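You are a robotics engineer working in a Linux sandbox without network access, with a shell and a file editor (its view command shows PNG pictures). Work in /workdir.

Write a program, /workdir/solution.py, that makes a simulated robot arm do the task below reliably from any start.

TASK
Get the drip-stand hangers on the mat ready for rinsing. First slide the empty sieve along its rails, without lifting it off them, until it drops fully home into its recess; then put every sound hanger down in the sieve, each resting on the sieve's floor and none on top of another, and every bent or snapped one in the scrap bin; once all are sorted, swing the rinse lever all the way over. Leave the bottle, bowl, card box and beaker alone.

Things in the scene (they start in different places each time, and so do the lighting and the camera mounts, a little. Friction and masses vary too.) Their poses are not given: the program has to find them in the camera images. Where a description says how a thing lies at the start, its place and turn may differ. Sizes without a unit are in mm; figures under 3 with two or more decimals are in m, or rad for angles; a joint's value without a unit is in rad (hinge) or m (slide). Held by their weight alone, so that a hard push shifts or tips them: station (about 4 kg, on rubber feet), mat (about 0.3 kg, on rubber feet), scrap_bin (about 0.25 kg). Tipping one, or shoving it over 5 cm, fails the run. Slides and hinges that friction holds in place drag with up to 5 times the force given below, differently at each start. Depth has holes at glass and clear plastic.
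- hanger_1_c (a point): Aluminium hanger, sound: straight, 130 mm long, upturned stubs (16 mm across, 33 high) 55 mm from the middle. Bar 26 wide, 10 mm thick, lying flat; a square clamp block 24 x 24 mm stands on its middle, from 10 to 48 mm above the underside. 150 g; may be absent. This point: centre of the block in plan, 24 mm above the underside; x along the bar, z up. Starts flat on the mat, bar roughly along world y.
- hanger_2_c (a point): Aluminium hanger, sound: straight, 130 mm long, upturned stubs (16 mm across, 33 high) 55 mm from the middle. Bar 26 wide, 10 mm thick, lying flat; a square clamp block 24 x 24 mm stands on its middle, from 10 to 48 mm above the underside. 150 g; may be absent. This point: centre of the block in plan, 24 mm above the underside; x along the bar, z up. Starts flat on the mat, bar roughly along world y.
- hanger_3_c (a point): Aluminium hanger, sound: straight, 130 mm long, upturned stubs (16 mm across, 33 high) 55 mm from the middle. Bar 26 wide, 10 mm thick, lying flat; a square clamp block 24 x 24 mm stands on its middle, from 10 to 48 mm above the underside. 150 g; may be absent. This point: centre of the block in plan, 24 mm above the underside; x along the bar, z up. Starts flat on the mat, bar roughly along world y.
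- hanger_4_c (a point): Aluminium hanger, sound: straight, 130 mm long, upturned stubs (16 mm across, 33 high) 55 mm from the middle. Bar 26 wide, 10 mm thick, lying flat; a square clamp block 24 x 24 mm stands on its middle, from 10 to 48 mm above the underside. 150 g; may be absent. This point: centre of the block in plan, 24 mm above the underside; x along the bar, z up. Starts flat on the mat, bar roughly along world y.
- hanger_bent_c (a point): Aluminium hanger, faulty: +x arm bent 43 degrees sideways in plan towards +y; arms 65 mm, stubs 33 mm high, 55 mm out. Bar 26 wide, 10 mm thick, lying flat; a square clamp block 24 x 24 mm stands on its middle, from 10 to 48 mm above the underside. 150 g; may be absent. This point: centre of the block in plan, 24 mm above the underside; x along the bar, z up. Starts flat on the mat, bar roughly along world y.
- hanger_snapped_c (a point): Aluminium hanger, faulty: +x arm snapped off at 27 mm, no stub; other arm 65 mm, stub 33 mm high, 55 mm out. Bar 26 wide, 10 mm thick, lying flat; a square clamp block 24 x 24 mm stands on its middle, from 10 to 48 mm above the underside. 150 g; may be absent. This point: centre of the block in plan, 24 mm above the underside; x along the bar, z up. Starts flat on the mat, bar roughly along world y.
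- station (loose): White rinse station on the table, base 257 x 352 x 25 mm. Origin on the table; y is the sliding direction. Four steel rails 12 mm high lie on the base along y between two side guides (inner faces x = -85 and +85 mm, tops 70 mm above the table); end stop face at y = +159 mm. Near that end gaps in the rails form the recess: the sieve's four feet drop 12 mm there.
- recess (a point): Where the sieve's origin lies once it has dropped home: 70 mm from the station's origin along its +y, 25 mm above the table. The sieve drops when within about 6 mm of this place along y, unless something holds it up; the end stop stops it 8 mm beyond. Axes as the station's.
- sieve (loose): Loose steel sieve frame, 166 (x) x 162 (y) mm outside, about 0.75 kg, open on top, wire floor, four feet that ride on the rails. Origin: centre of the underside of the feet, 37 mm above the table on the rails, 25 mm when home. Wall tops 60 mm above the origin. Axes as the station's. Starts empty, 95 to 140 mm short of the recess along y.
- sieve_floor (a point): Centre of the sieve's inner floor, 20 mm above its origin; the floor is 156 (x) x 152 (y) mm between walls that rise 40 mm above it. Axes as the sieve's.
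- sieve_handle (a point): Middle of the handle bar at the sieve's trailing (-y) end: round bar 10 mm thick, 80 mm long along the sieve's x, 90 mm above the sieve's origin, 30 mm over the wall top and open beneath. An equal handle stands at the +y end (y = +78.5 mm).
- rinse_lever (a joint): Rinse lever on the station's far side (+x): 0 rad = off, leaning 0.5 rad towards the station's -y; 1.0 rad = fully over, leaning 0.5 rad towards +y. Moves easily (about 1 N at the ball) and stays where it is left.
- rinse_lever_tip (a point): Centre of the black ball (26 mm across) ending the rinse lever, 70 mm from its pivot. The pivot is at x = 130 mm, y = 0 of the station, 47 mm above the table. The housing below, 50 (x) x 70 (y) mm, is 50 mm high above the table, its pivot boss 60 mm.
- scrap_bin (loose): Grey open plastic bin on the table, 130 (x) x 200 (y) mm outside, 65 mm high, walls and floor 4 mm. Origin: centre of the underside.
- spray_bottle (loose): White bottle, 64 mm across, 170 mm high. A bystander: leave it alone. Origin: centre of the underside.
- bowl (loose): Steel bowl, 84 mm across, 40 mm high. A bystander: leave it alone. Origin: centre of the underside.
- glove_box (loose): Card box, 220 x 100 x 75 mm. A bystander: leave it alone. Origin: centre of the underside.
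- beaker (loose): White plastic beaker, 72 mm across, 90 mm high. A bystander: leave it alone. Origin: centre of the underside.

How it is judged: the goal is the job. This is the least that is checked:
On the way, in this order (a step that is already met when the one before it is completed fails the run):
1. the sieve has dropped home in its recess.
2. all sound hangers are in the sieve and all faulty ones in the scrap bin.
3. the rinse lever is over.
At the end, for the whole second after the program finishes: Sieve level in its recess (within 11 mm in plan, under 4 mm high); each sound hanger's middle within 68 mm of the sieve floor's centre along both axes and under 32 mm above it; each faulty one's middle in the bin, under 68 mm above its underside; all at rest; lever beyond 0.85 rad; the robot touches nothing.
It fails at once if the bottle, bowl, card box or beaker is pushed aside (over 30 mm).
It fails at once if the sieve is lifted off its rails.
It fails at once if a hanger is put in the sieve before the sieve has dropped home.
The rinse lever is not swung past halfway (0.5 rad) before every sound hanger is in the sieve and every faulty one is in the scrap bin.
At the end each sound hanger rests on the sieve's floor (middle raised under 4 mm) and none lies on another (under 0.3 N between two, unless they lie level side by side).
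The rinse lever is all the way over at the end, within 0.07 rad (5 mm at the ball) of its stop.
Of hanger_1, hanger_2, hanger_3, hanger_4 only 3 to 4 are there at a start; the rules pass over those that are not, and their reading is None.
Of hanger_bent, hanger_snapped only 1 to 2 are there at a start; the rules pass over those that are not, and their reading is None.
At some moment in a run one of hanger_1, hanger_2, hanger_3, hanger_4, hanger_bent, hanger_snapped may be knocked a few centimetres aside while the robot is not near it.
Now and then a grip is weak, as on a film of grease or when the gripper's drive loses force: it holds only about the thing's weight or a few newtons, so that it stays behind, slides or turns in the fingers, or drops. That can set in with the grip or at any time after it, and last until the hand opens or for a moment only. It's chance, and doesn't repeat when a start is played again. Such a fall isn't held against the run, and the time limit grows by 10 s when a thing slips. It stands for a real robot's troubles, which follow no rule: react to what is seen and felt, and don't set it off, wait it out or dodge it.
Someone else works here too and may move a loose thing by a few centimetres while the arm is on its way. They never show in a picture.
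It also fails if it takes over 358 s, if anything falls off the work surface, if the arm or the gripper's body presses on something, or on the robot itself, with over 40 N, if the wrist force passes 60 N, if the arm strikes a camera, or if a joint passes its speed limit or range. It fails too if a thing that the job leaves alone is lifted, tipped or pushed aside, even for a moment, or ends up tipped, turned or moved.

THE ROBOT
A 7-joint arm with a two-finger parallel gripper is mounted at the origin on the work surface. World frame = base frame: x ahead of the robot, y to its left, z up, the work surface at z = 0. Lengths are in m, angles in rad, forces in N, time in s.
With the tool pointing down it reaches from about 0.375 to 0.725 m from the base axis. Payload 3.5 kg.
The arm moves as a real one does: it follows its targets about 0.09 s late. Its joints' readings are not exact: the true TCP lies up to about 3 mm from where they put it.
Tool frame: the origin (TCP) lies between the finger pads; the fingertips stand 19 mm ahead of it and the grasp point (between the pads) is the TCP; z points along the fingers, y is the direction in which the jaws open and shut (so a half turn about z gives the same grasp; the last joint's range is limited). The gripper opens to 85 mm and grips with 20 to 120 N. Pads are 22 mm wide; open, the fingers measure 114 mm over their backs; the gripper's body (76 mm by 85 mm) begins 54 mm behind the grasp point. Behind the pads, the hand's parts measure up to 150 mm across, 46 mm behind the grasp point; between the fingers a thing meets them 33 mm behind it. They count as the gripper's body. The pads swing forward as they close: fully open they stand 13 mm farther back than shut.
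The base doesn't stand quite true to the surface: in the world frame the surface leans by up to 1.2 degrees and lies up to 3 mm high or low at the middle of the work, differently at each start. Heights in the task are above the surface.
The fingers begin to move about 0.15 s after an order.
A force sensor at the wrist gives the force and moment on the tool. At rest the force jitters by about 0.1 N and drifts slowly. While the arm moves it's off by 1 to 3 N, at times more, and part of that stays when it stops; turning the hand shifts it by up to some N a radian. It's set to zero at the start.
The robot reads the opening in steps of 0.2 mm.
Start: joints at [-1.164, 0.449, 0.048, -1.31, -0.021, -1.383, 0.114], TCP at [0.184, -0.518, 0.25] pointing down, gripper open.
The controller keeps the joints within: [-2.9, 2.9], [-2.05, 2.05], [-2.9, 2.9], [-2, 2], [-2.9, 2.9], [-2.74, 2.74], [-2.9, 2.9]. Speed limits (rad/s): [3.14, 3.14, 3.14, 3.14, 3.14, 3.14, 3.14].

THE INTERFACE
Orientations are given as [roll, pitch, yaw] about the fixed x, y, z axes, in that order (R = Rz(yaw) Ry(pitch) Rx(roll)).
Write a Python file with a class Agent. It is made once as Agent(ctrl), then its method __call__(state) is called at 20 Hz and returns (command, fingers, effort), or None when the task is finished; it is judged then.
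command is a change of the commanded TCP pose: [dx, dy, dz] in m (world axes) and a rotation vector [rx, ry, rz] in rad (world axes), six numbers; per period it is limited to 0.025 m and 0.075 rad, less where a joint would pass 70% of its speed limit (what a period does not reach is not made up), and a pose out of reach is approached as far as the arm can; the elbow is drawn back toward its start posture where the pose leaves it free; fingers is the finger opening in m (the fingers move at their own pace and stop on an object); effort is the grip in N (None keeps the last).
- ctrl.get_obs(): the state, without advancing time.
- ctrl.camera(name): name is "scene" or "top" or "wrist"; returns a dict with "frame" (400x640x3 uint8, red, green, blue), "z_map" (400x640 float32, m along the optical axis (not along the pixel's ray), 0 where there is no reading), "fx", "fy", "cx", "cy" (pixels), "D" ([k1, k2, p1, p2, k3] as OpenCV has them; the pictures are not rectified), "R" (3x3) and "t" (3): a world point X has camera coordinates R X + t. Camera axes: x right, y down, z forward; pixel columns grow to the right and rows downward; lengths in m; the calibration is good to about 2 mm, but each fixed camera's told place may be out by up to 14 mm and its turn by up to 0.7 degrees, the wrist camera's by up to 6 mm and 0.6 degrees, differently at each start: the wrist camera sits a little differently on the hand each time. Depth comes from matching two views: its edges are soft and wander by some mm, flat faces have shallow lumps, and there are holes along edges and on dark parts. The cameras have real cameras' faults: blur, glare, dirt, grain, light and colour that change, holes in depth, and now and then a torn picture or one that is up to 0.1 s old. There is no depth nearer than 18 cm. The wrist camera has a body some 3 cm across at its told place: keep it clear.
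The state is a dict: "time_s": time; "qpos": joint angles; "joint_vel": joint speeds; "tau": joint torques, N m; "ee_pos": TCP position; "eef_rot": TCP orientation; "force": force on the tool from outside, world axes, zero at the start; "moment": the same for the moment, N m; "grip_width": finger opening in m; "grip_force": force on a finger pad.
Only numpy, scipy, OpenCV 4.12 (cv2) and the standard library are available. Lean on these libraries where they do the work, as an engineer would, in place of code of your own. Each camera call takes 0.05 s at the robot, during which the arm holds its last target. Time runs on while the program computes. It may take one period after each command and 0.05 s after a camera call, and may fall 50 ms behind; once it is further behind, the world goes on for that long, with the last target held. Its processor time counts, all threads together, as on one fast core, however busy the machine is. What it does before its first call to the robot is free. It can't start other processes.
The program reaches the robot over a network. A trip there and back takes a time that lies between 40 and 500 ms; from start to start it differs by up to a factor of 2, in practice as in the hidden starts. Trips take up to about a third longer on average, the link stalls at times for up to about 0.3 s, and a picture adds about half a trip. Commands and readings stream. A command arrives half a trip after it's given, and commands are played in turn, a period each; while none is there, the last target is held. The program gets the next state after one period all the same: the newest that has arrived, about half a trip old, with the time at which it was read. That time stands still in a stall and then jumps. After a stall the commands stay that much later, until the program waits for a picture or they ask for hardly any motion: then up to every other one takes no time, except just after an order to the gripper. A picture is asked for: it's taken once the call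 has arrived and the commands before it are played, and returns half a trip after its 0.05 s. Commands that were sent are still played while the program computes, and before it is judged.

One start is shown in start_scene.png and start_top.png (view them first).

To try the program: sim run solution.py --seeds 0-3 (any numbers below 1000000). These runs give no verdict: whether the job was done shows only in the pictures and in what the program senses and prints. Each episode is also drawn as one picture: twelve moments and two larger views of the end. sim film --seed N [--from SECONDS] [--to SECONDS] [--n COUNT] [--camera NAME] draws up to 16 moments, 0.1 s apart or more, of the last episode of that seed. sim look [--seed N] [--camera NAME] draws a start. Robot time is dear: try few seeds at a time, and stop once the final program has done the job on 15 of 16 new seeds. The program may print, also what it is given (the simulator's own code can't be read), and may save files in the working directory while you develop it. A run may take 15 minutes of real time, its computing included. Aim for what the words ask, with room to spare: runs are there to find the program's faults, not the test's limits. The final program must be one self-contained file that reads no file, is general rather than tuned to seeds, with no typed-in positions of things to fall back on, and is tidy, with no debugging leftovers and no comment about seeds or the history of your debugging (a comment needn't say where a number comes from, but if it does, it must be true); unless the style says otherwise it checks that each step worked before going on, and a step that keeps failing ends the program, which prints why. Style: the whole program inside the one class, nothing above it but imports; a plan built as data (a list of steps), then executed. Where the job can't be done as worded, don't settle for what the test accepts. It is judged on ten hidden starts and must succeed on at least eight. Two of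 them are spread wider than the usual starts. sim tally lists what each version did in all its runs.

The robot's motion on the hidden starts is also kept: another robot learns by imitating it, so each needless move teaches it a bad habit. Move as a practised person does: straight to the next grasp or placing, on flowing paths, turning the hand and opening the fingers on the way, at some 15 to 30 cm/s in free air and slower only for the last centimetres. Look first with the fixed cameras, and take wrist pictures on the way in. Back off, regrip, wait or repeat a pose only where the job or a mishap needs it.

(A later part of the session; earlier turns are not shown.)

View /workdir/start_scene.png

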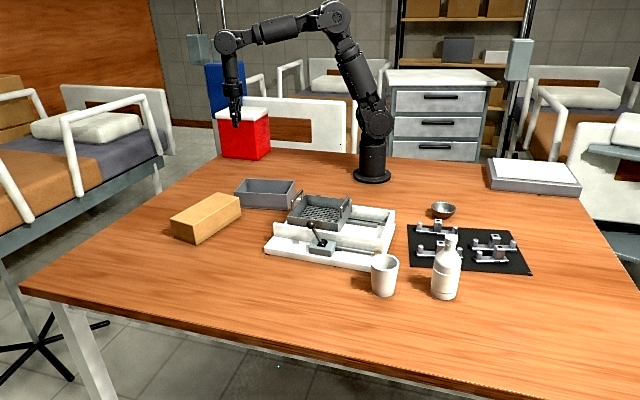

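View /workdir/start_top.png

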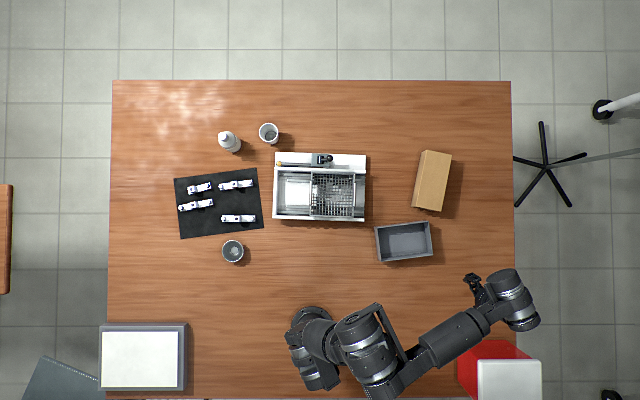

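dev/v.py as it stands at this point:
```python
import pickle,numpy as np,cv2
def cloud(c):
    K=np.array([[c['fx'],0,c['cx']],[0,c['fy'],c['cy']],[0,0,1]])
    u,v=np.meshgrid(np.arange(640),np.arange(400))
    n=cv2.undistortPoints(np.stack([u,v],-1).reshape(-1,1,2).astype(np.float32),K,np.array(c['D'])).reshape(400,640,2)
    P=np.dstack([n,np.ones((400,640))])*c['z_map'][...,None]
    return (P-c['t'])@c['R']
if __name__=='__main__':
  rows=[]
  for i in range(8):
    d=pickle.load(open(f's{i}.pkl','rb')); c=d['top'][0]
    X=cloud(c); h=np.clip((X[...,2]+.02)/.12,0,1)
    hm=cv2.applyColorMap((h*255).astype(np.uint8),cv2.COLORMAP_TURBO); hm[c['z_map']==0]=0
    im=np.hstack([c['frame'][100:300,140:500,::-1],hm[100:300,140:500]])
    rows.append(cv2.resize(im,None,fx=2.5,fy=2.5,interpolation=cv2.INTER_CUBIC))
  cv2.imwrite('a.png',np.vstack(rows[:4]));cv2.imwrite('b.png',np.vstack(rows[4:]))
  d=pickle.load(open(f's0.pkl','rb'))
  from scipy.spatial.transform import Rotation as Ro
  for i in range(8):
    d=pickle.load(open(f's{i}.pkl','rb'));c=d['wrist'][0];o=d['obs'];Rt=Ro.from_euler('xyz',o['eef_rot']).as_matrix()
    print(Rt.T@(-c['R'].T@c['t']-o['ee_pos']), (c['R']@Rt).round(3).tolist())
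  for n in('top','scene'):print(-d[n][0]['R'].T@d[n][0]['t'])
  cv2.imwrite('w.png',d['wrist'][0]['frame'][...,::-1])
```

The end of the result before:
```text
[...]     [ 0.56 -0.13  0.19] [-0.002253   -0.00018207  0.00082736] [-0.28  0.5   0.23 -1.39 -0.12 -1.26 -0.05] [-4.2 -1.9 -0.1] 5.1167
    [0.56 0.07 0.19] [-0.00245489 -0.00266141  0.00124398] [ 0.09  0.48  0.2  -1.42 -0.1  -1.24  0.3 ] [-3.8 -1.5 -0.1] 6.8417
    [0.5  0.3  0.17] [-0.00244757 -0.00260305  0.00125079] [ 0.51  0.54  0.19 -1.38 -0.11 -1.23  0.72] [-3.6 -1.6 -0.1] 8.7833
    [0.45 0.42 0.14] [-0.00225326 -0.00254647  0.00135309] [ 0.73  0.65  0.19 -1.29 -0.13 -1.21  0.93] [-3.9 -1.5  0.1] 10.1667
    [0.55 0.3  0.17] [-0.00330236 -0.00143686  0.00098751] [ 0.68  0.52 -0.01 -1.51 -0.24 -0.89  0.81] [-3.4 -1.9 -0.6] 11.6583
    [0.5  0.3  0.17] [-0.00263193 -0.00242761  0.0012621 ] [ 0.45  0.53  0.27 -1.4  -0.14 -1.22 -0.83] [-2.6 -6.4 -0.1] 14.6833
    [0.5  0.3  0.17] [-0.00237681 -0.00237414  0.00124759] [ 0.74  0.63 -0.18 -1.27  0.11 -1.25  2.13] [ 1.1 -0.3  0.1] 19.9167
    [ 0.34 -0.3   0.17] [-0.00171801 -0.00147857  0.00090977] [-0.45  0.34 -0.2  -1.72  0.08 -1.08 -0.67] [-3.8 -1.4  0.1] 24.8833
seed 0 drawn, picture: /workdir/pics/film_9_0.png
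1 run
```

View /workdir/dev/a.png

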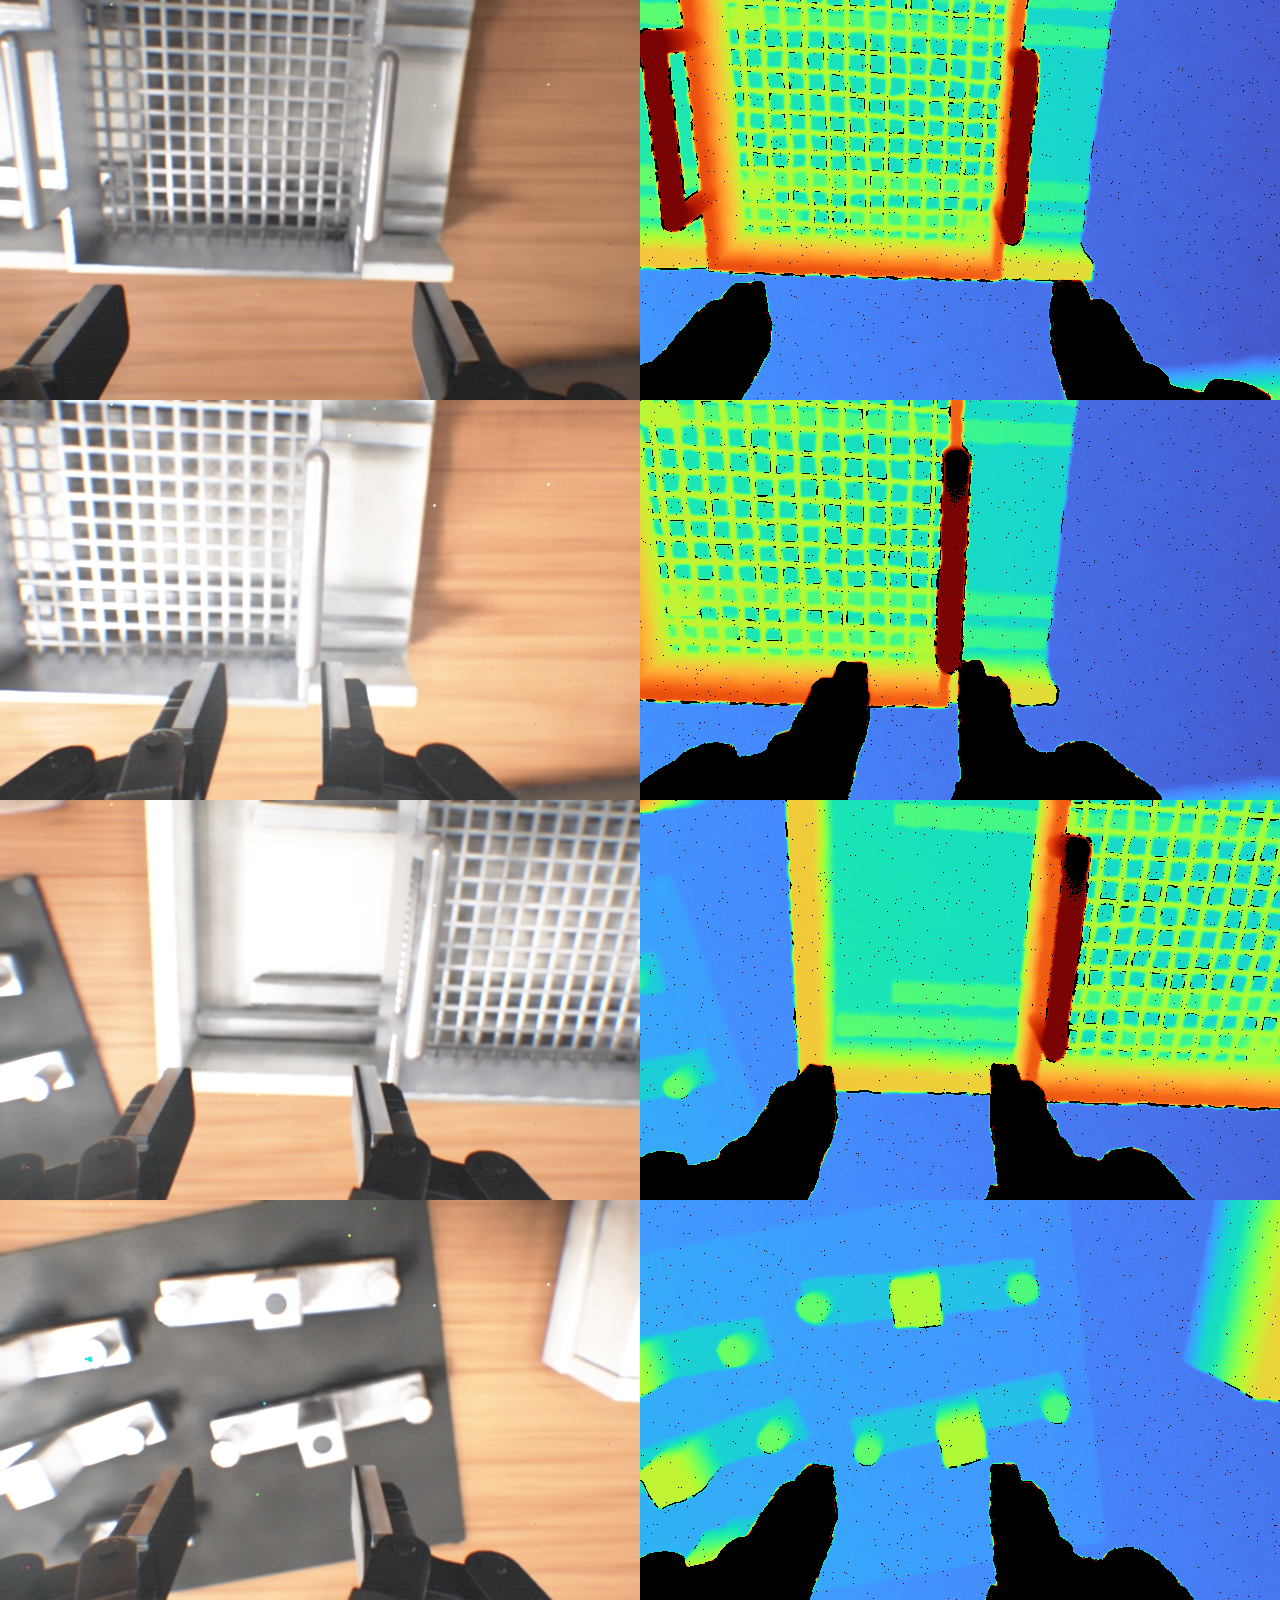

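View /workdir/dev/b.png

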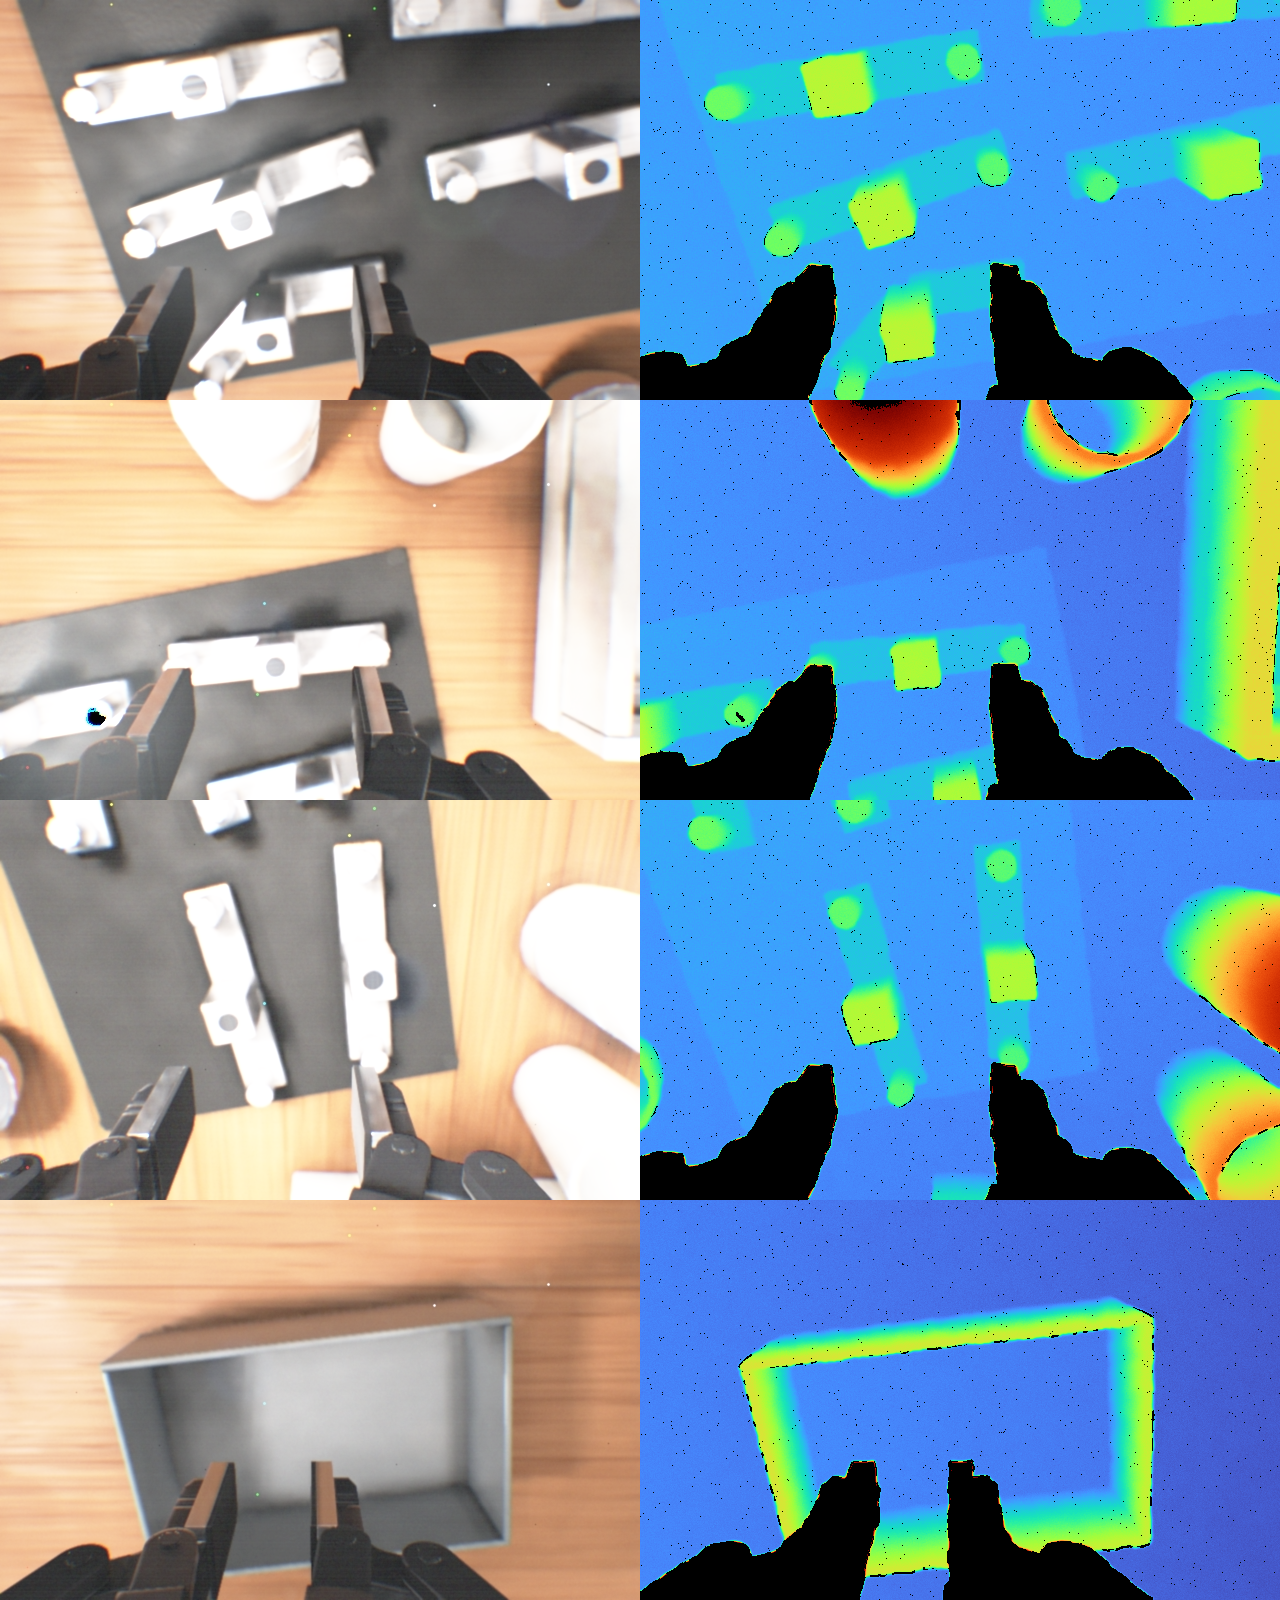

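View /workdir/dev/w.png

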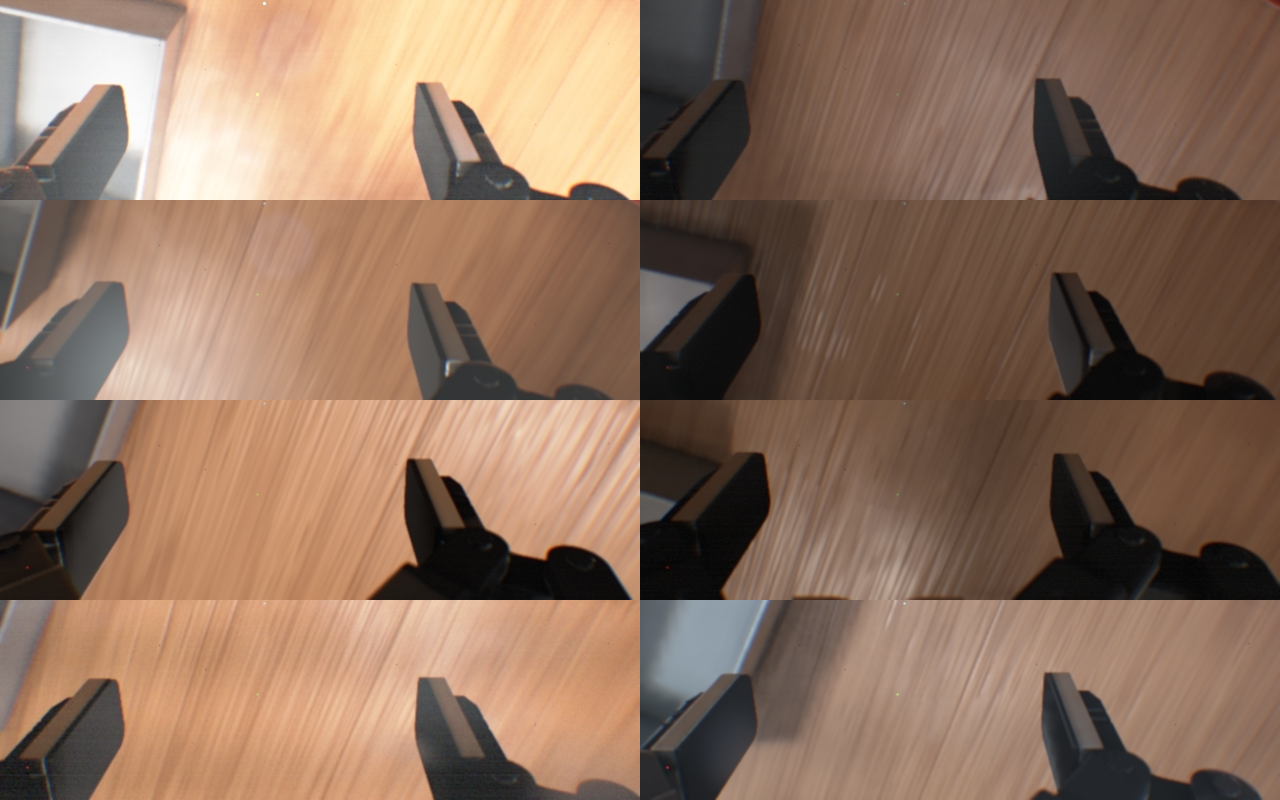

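```bash
cd /workdir/dev; cat > v3.py <<'E'
from v import *
from scipy import ndimage as ni
from scipy.spatial.transform import Rotation as Ro
np.set_printoptions(precision=4,suppress=True,linewidth=150)
pics,log=pickle.load(open('ex.pkl','rb'))
def plane(X,ok):
    P=X[ok][::7]; A=np.c_[P[:,:2]-[.5,.3],np.ones(len(P))]; m=np.abs(P[:,2]-np.percentile(P[:,2],20))<.008
    for t in(.003,.002,.0015,.0015,.0015):
        c=np.linalg.lstsq(A[m],P[m,2],rcond=None)[0]; m=np.abs(A@c-P[:,2])<t
    return c,m.mean(),(A@c-P[:,2])[m].std()
for k in range(len(pics)):
    c,o=pics[k];X=cloud(c);ok=c['z_map']>0
    pl,f,sd=plane(X,ok);print(k,pl,f,sd)
    h=X[...,2]-((X[...,:2]-[.5,.3])@pl[:2]+pl[2])
    if 4<=k<=8:
      L,n=ni.label(ni.binary_opening(ok&(h>.043)&(h<.06),iterations=2))
      for i in range(1,n+1):
        P=X[L==i]
        if len(P)>1000:
            r=cv2.minAreaRect((P[:,:2]*1000).astype(np.float32));print('   ',P.mean(0),np.median(h[L==i]),np.round(r[0],1),np.round(r[1],1))
def tips(c):
    m=ni.binary_opening(c['z_map']==0,iterations=3)
    L,n=ni.label(m); out=[]
    for i in set(L[-1])-{0}:
        b=L==i
        if b.sum()<3000: continue
        top=np.where(b.sum(1)>12)[0][0]
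        left=np.where(b)[1].mean()<270
        e=[np.where(b[r])[0][-1 if left else 0] for r in range(top+8,top+40)]
        out+=[(int(top),round(float(np.mean(e)),1))]
    return sorted(out,key=lambda a:a[1])
for c,o in pics: print(o['grip_width'],tips(c))
for i in range(8):
    d=pickle.load(open(f's{i}.pkl','rb'));print(i,[tips(c) for c in d['wrist']])
for st,p,w in log[60:130:2]: print(st['time_s'],st['ee_pos']-p,w,st['grip_width'],st['force'])
E
python3 v3.py
```

```text
0 [0.0117 0.0195 0.0173] 0.8289264860008984 0.0006728352405278117
1 [-0.003   0.0267  0.0132] 0.4274457510001212 0.000652615391513143
2 [-0.0027  0.0266  0.0136] 0.42570357064069836 0.0006345909229607356
3 [-0.0076  0.0281  0.011 ] 0.2537998189819294 0.0006670239565767704
4 [-0.0085  0.0371  0.0091] 0.5466280538525524 0.0007753572424867696
    [0.5403 0.1347 0.0539] 0.05137125038150298 [536.8 134.3] [95.9  9.7]
    [0.5389 0.3003 0.0576] 0.0491625369399327 [537.7 301. ] [24.6 23.7]
    [0.465  0.2781 0.0574] 0.04926866829585001 [462.4 277.7] [27.2 24.3]
    [0.444  0.4345 0.0615] 0.04716210918285695 [442.5 436.2] [23.9 26.8]
5 [-0.0012  0.018   0.0085] 0.5311047495921446 0.000766967367064564
    [0.5298 0.3008 0.0555] 0.047156542822963055 [529.3 299. ] [25.4  9.3]
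    [0.5009 0.4507 0.0594] 0.048381400814717604 [500.2 451.8] [24.1 24.9]
    [0.4632 0.2787 0.0555] 0.04759001487819482 [461.8 276.4] [25.7 26. ]
    [0.4425 0.4345 0.0594] 0.04868371856461535 [440.3 435.2] [25.9 25.4]
    [0.3797 0.4253 0.0595] 0.04901940303995412 [376.1 426.1] [27.8 25.2]
6 [-0.0248  0.0305  0.0079] 0.4497035939236754 0.000806557644581851
    [0.5857 0.1326 0.0522] 0.05156326411300269 [585.2 132.3] [  8.7 190.1]
    [0.5382 0.3005 0.0564] 0.04975288218220038 [537.1 301.1] [24.4 24.4]
7 [-0.0249  0.0238  0.0089] 0.4967952668556638 0.000803286141213563
    [0.6448 0.3197 0.0574] 0.05174707421939559 [650.3 317.3] [60.4 23.1]
    [0.5425 0.2999 0.0572] 0.04968112408225109 [543.3 298.6] [23.9 25.9]
    [0.4693 0.2776 0.0578] 0.04901996253214902 [468.4 275.7] [25.4 25.5]
    [0.6569 0.2264 0.0551] 0.05202207487959708 [661.3 220.6] [60.7 27.6]
    [0.6899 0.1839 0.0531] 0.051700461079384974 [686.5 188.7] [43.8 22.5]
8 [-0.0049  0.0125  0.0089] 0.4859631841408607 0.0008027582522384695
    [0.4656 0.282  0.057 ] 0.04844108094726384 [465.5 283.5] [22.9 25. ]
    [0.636  0.3127 0.0593] 0.05059622483327101 [639.3 317.9] [49.8 13.3]
    [0.5385 0.3044 0.0575] 0.049133881388671766 [539.9 306.3] [25.5 25.8]
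9 [-0.0011  0.0237  0.0146] 0.605725297609797 0.000641078587075759
0.085355 [(284, 125.9), (281, 412.7)]
0.084925 [(283, 126.0), (282, 410.7)]
0.0301 [(262, 226.7), (262, 318.7)]
0.050095 [(266, 193.3), (265, 350.8)]
0.050095 [(267, 193.8), (265, 350.8)]
0.050095 [(266, 193.5), (265, 351.2)]
0.050095 [(266, 193.3), (264, 350.4)]
0.050095 [(266, 192.0), (266, 350.9)]
0.050095 [(265, 192.9), (265, 351.4)]
0.02408 [(263, 236.7), (263, 308.7)]
0 [[(283, 125.9), (281, 412.7)], [(285, 126.3), (280, 412.1)]]
1 [[(277, 106.8), (277, 392.6)], [(278, 106.1), (276, 393.0)]]
2 [[(279, 126.9), (281, 407.7)], [(278, 126.8), (280, 406.8)]]
3 [[(272, 118.9), (270, 408.5)], [(271, 116.9), (270, 406.8)]]
4 [[(258, 126.6), (255, 403.6)], [(257, 126.8), (257, 404.7)]]
5 [[(249, 128.2), (252, 409.5)], [(250, 128.3), (251, 409.8)]]
6 [[(275, 122.9), (275, 414.9)], [(276, 120.9), (276, 414.4)]]
7 [[(271, 114.5), (270, 401.3)], [(272, 114.6), (271, 401.7)]]
3.3333 [-0.005  -0.0043  0.0015] 0.085 0.084925 [-3.3258 -1.6698 -0.5642]
3.9667 [-0.0026  0.0003  0.0041] 0.03 0.084925 [-4.025  -1.6281 -0.1987]
4.0417 [-0.0026  0.0079  0.0116] 0.03 0.084925 [-3.9604 -1.5434 -0.0727]
4.1083 [-0.0026  0.0171  0.0209] 0.03 0.084925 [-3.9879 -1.5355 -0.1026]
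4.2583 [-0.0028  0.0244  0.028 ] 0.03 0.084925 [-3.5474 -1.6565  0.5814]
4.3333 [-0.0033  0.025   0.0289] 0.03 0.083635 [-4.3067 -1.0125  0.2718]
4.4667 [-0.0021  0.0159  0.0196] 0.03 0.06579 [-3.5626 -0.3735 -0.7598]
4.5083 [-0.0023  0.012   0.0156] 0.03 0.05977 [-3.1653 -1.8646 -1.1874]
5.1333 [-0.0022 -0.0015  0.0009] 0.05 0.0301 [-4.188  -2.0099 -0.3848]
5.2333 [-0.0021 -0.0115  0.0011] 0.05 0.0301 [-3.7963 -1.9363  0.0604]
5.35 [-0.0021 -0.0301  0.0011] 0.05 0.0301 [-3.7503 -1.551   0.2002]
5.4583 [-0.0022 -0.056   0.0011] 0.05 0.0301 [-3.9731 -1.8149  0.1187]
5.575 [-0.0028 -0.0859  0.0009] 0.05 0.03354 [-3.9655 -5.7578 -0.1608]
5.6417 [-0.0032 -0.1103  0.0003] 0.05 0.043214999999999996 [-4.8947 -2.89   -0.1434]
5.7583 [-0.0027 -0.1159  0.0003] 0.05 0.050095 [-3.4895 -3.5312  0.4669]
5.8417 [-0.0024 -0.1191  0.0004] 0.05 0.050095 [-3.0739 -3.209  -0.8779]
5.9583 [-0.0018 -0.1008  0.0004] 0.05 0.050095 [-2.3913 -0.4387  1.1211]
6.0083 [-0.0015 -0.0937  0.0005] 0.05 0.050095 [-3.282  -0.9432  1.2372]
6.1083 [-0.0014 -0.0633  0.0005] 0.05 0.050095 [-3.4309 -1.0967  0.3974]
6.2667 [-0.0021 -0.0233  0.0009] 0.05 0.050095 [-5.3211 -1.7104  0.1219]
6.35 [-0.0022 -0.0093  0.0013] 0.05 0.050095 [-4.2598 -1.2826  0.6848]
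6.95 [-0.0014 -0.0069  0.0016] 0.05 0.050095 [-3.884  -1.3883  0.0296]
7.0083 [ 0.0018 -0.0193  0.0027] 0.05 0.050095 [-3.8434 -1.5235 -0.0085]
7.1417 [ 0.007  -0.039   0.0044] 0.05 0.050095 [-3.8289 -1.419   0.0509]
7.25 [ 0.0134 -0.0643  0.0066] 0.05 0.050095 [-3.8972 -1.4676 -0.5328]
7.3417 [ 0.0202 -0.0924  0.0092] 0.05 0.050095 [-2.3379 -4.1916 -0.0787]
7.45 [ 0.0238 -0.1076  0.0094] 0.05 0.050095 [-4.1044 -0.6311 -0.1578]
7.5583 [ 0.0257 -0.113   0.0095] 0.05 0.050095 [-2.9751 -1.4859 -0.6031]
7.65 [ 0.0266 -0.1153  0.0098] 0.05 0.050095 [-4.9817 -2.41   -0.7079]
7.75 [ 0.025  -0.1086  0.0108] 0.05 0.050095 [-4.8761 -1.5946  1.3339]
7.7917 [ 0.0257 -0.1117  0.0112] 0.05 0.050095 [-3.4738 -0.8964  0.8845]
7.9333 [ 0.0147 -0.0745  0.0074] 0.05 0.050095 [-5.1076  2.3776  1.3791]
8.05 [ 0.0075 -0.0435  0.0047] 0.05 0.050095 [-4.3806 -0.5302 -1.1927]
8.15 [ 0.0017 -0.022   0.0028] 0.05 0.050095 [-5.2419 -1.9645 -0.363 ]
8.2417 [-0.0019 -0.0085  0.0016] 0.05 0.050095 [-3.7093 -0.97    0.3257]
```

```bash
cd /workdir/dev; cat > v4.py <<'E'
from v import *
from scipy.spatial.transform import Rotation as Ro
from scipy.optimize import least_squares
np.set_printoptions(precision=4,suppress=True,linewidth=170)
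pics,log=pickle.load(open('ex.pkl','rb'))
P=np.vstack([cloud(pics[k][0])[pics[k][0]['z_map']>0] for k in (1,3,6)])
P[:,2]-=-0.003*(P[:,0]-.5)+.022*(P[:,1])+.0052
Q=(P-[.56,0,0])@Ro.from_euler('z',-.05).as_matrix()*1000
H=np.full((320,440),-20.);i=(160-Q[:,0]).astype(int);j=(220-Q[:,1]).astype(int);m=(i>=0)&(i<320)&(j>=0)&(j<440)
np.maximum.at(H,(i[m],j[m]),Q[m,2])
im=cv2.applyColorMap(np.clip((H+20)*255/160,0,255).astype(np.uint8),cv2.COLORMAP_TURBO)
cv2.imwrite('a.png',cv2.resize(im,None,fx=3,fy=3,interpolation=0))
np.set_printoptions(precision=0)
for a,b in((60,90),(375,385)): print('x prof',[(160-k,int(v)) for k,v in enumerate(np.median(H[:,a:b],1))][40:290:3])
print('y prof',[(220-k,int(v)) for k,v in enumerate(np.median(H[165:185],0))][::2])
np.set_printoptions(precision=4)
q=np.array([s['qpos'] for s,_,_ in log]);p=np.array([s['ee_pos'] for s,_,_ in log])
def fk(q,L,sg):
    R=Ro.identity(len(q));x=np.zeros((len(q),3))
    for k,ax in enumerate('zyzyzyz'):
        R=R*Ro.from_euler(ax,q[:,k]*sg[k]); x=x+R.apply([[0,0,L[0]],[0,0,0],[L[4],0,L[1]],[L[5],0,0],[0,0,L[2]],[0,0,0],[0,0,L[3]]][k])
    return x
for sg in([1,1,1,-1,1,-1,1],[1,1,1,-1,-1,-1,1]):
    r=least_squares(lambda L:(fk(q,L,sg)-p).ravel(),[.3,.4,.4,.25,0,0]);print(r.x,r.fun.std())
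E
python3 v4.py
```

View /workdir/dev/a.png

View /workdir/pics/film_9_0.png

```text
x prof [(120, -20), (117, -20), (114, -20), (111, -20), (108, -20), (105, -13), (102, -6), (99, -6), (96, -6), (93, -6), (90, -6), (87, -6), (84, -6), (81, -4), (78, 2), (75, -1), (72, -1), (69, -4), (66, -3), (63, -1), (60, 0), (57, -1), (54, -1), (51, -6), (48, 0), (45, -2), (42, -1), (39, -1), (36, -1), (33, -1), (30, 0), (27, 0), (24, 0), (21, -1), (18, -2), (15, 0), (12, -3), (9, 0), (6, 0), (3, -3), (0, 12), (-3, -3), (-6, 0), (-9, -1), (-12, -5), (-15, -3), (-18, 0), (-21, -5), (-24, -3), (-27, -2), (-30, -3), (-33, 0), (-36, -4), (-39, -4), (-42, 0), (-45, -5), (-48, -5), (-51, 1), (-54, -3), (-57, -4), (-60, -5), (-63, 0), (-66, -3), (-69, -5), (-72, -3), (-75, -5), (-78, -6), (-81, -5), (-84, -6), (-87, -6), (-90, -6), (-93, -6), (-96, -6), (-99, -6), (-102, -6), (-105, -20), (-108, -20), (-111, -20), (-114, -20), (-117, -20), (-120, -20), (-123, -20), (-126, -20), (-129, -20)]
x prof [(120, -20), (117, -20), (114, -20), (111, -20), (108, -20), (105, -20), (102, -20), (99, -20), (96, 36), (93, 37), (90, 25), (87, 25), (84, 25), (81, 36), (78, 37), (75, 37), (72, 37), (69, 33), (66, -20), (63, -20), (60, -20), (57, -20), (54, -20), (51, -20), (48, -20), (45, -20), (42, -20), (39, -20), (36, -20), (33, -20), (30, -20), (27, -20), (24, -20), (21, -20), (18, -20), (15, -20), (12, -20), (9, -20), (6, -20), (3, -20), (0, -20), (-3, -20), (-6, -20), (-9, 26), (-12, -20), (-15, -20), (-18, -20), (-21, -20), (-24, -20), (-27, -20), (-30, -20), (-33, -20), (-36, -20), (-39, -20), (-42, -20), (-45, -20), (-48, -20), (-51, -20), (-54, -20), (-57, 48), (-60, 69), (-63, 69), (-66, 70), (-69, -20), (-72, -20), (-75, -20), (-78, -20), (-81, -20), (-84, -20), (-87, -20), (-90, -20), (-93, -20), (-96, -20), (-99, -20), (-102, -20), (-105, -20), (-108, -20), (-111, -20), (-114, 0), (-117, 0), (-120, -1), (-123, -1), (-126, -1), (-129, 0)]
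y prof [(220, 2), (218, 1), (216, 1), (214, 0), (212, -1), (210, -1), (208, -1), (206, -1), (204, -1), (202, -1), (200, -1), (198, -1), (196, -1), (194, -1), (192, -1), (190, -1), (188, -1), (186, -1), (184, -1), (182, -1), (180, -1), (178, -1), (176, -1), (174, -1), (172, -1), (170, -1), (168, -1), (166, -2), (164, -1), (162, -1), (160, -1), (158, -1), (156, -6), (154, -6), (152, -6), (150, -6), (148, -6), (146, -6), (144, -6), (142, -6), (140, 16), (138, 18), (136, 43), (134, 65), (132, 68), (130, 68), (128, 68), (126, 68), (124, 68), (122, 67), (120, 24), (118, 23), (116, 23), (114, 23), (112, 23), (110, 23), (108, 23), (106, 23), (104, 23), (102, 23), (100, 23), (98, 23), (96, 23), (94, 23), (92, 23), (90, 23), (88, 24), (86, 26), (84, 26), (82, 28), (80, 27), (78, 28), (76, 32), (74, 29), (72, 23), (70, 33), (68, 24), (66, 23), (64, 23), (62, 23), (60, 26), (58, 27), (56, 30), (54, 34), (52, 38), (50, 37), (48, 35), (46, 37), (44, 34), (42, 31), (40, 33), (38, 23), (36, 23), (34, 28), (32, 29), (30, 23), (28, 23), (26, 24), (24, 35), (22, 34), (20, 35), (18, 33), (16, 115), (14, 128), (12, 131), (10, 131), (8, 130), (6, 122), (4, 56), (2, 57), (0, 54), (-2, 48), (-4, 55), (-6, 54), (-8, 56), (-10, 48), (-12, 52), (-14, 49), (-16, 49), (-18, 54), (-20, 56), (-22, 52), (-24, 49), (-26, 49), (-28, 51), (-30, 55), (-32, 54), (-34, 49), (-36, 47), (-38, 49), (-40, 50), (-42, 55), (-44, 52), (-46, 49), (-48, 46), (-50, 47), (-52, 49), (-54, 56), (-56, 53), (-58, 49), (-60, 49), (-62, 45), (-64, 49), (-66, 56), (-68, 52), (-70, 49), (-72, 48), (-74, 47), (-76, 53), (-78, 55), (-80, 51), (-82, 47), (-84, 45), (-86, 49), (-88, 54), (-90, 53), (-92, 50), (-94, 47), (-96, 43), (-98, 52), (-100, 55), (-102, 52), (-104, 49), (-106, 49), (-108, 44), (-110, 53), (-112, 54), (-114, 52), (-116, 50), (-118, 48), (-120, 49), (-122, 54), (-124, 54), (-126, 51), (-128, 51), (-130, 51), (-132, 47), (-134, 53), (-136, 53), (-138, 43), (-140, 45), (-142, 125), (-144, 131), (-146, 131),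 (-148, 130), (-150, 122), (-152, 0), (-154, -20), (-156, -20), (-158, -20), (-160, -20), (-162, -20), (-164, -20), (-166, -20), (-168, -20), (-170, 28), (-172, 25), (-174, 25), (-176, 25), (-178, 25), (-180, 25), (-182, 25), (-184, 25), (-186, 25), (-188, 25), (-190, 25), (-192, 25), (-194, 25), (-196, 25), (-198, 24), (-200, 25), (-202, 24), (-204, 25), (-206, 25), (-208, 24), (-210, 23), (-212, -20), (-214, -20), (-216, -20), (-218, -20)]
[ 0.2786  0.4589  0.3443  0.4433 -0.016  -0.0594] 0.028757241179539067
[-0.2238  0.4364  0.3324 -0.0589  0.0095 -0.0918] 0.03501680941301672
```

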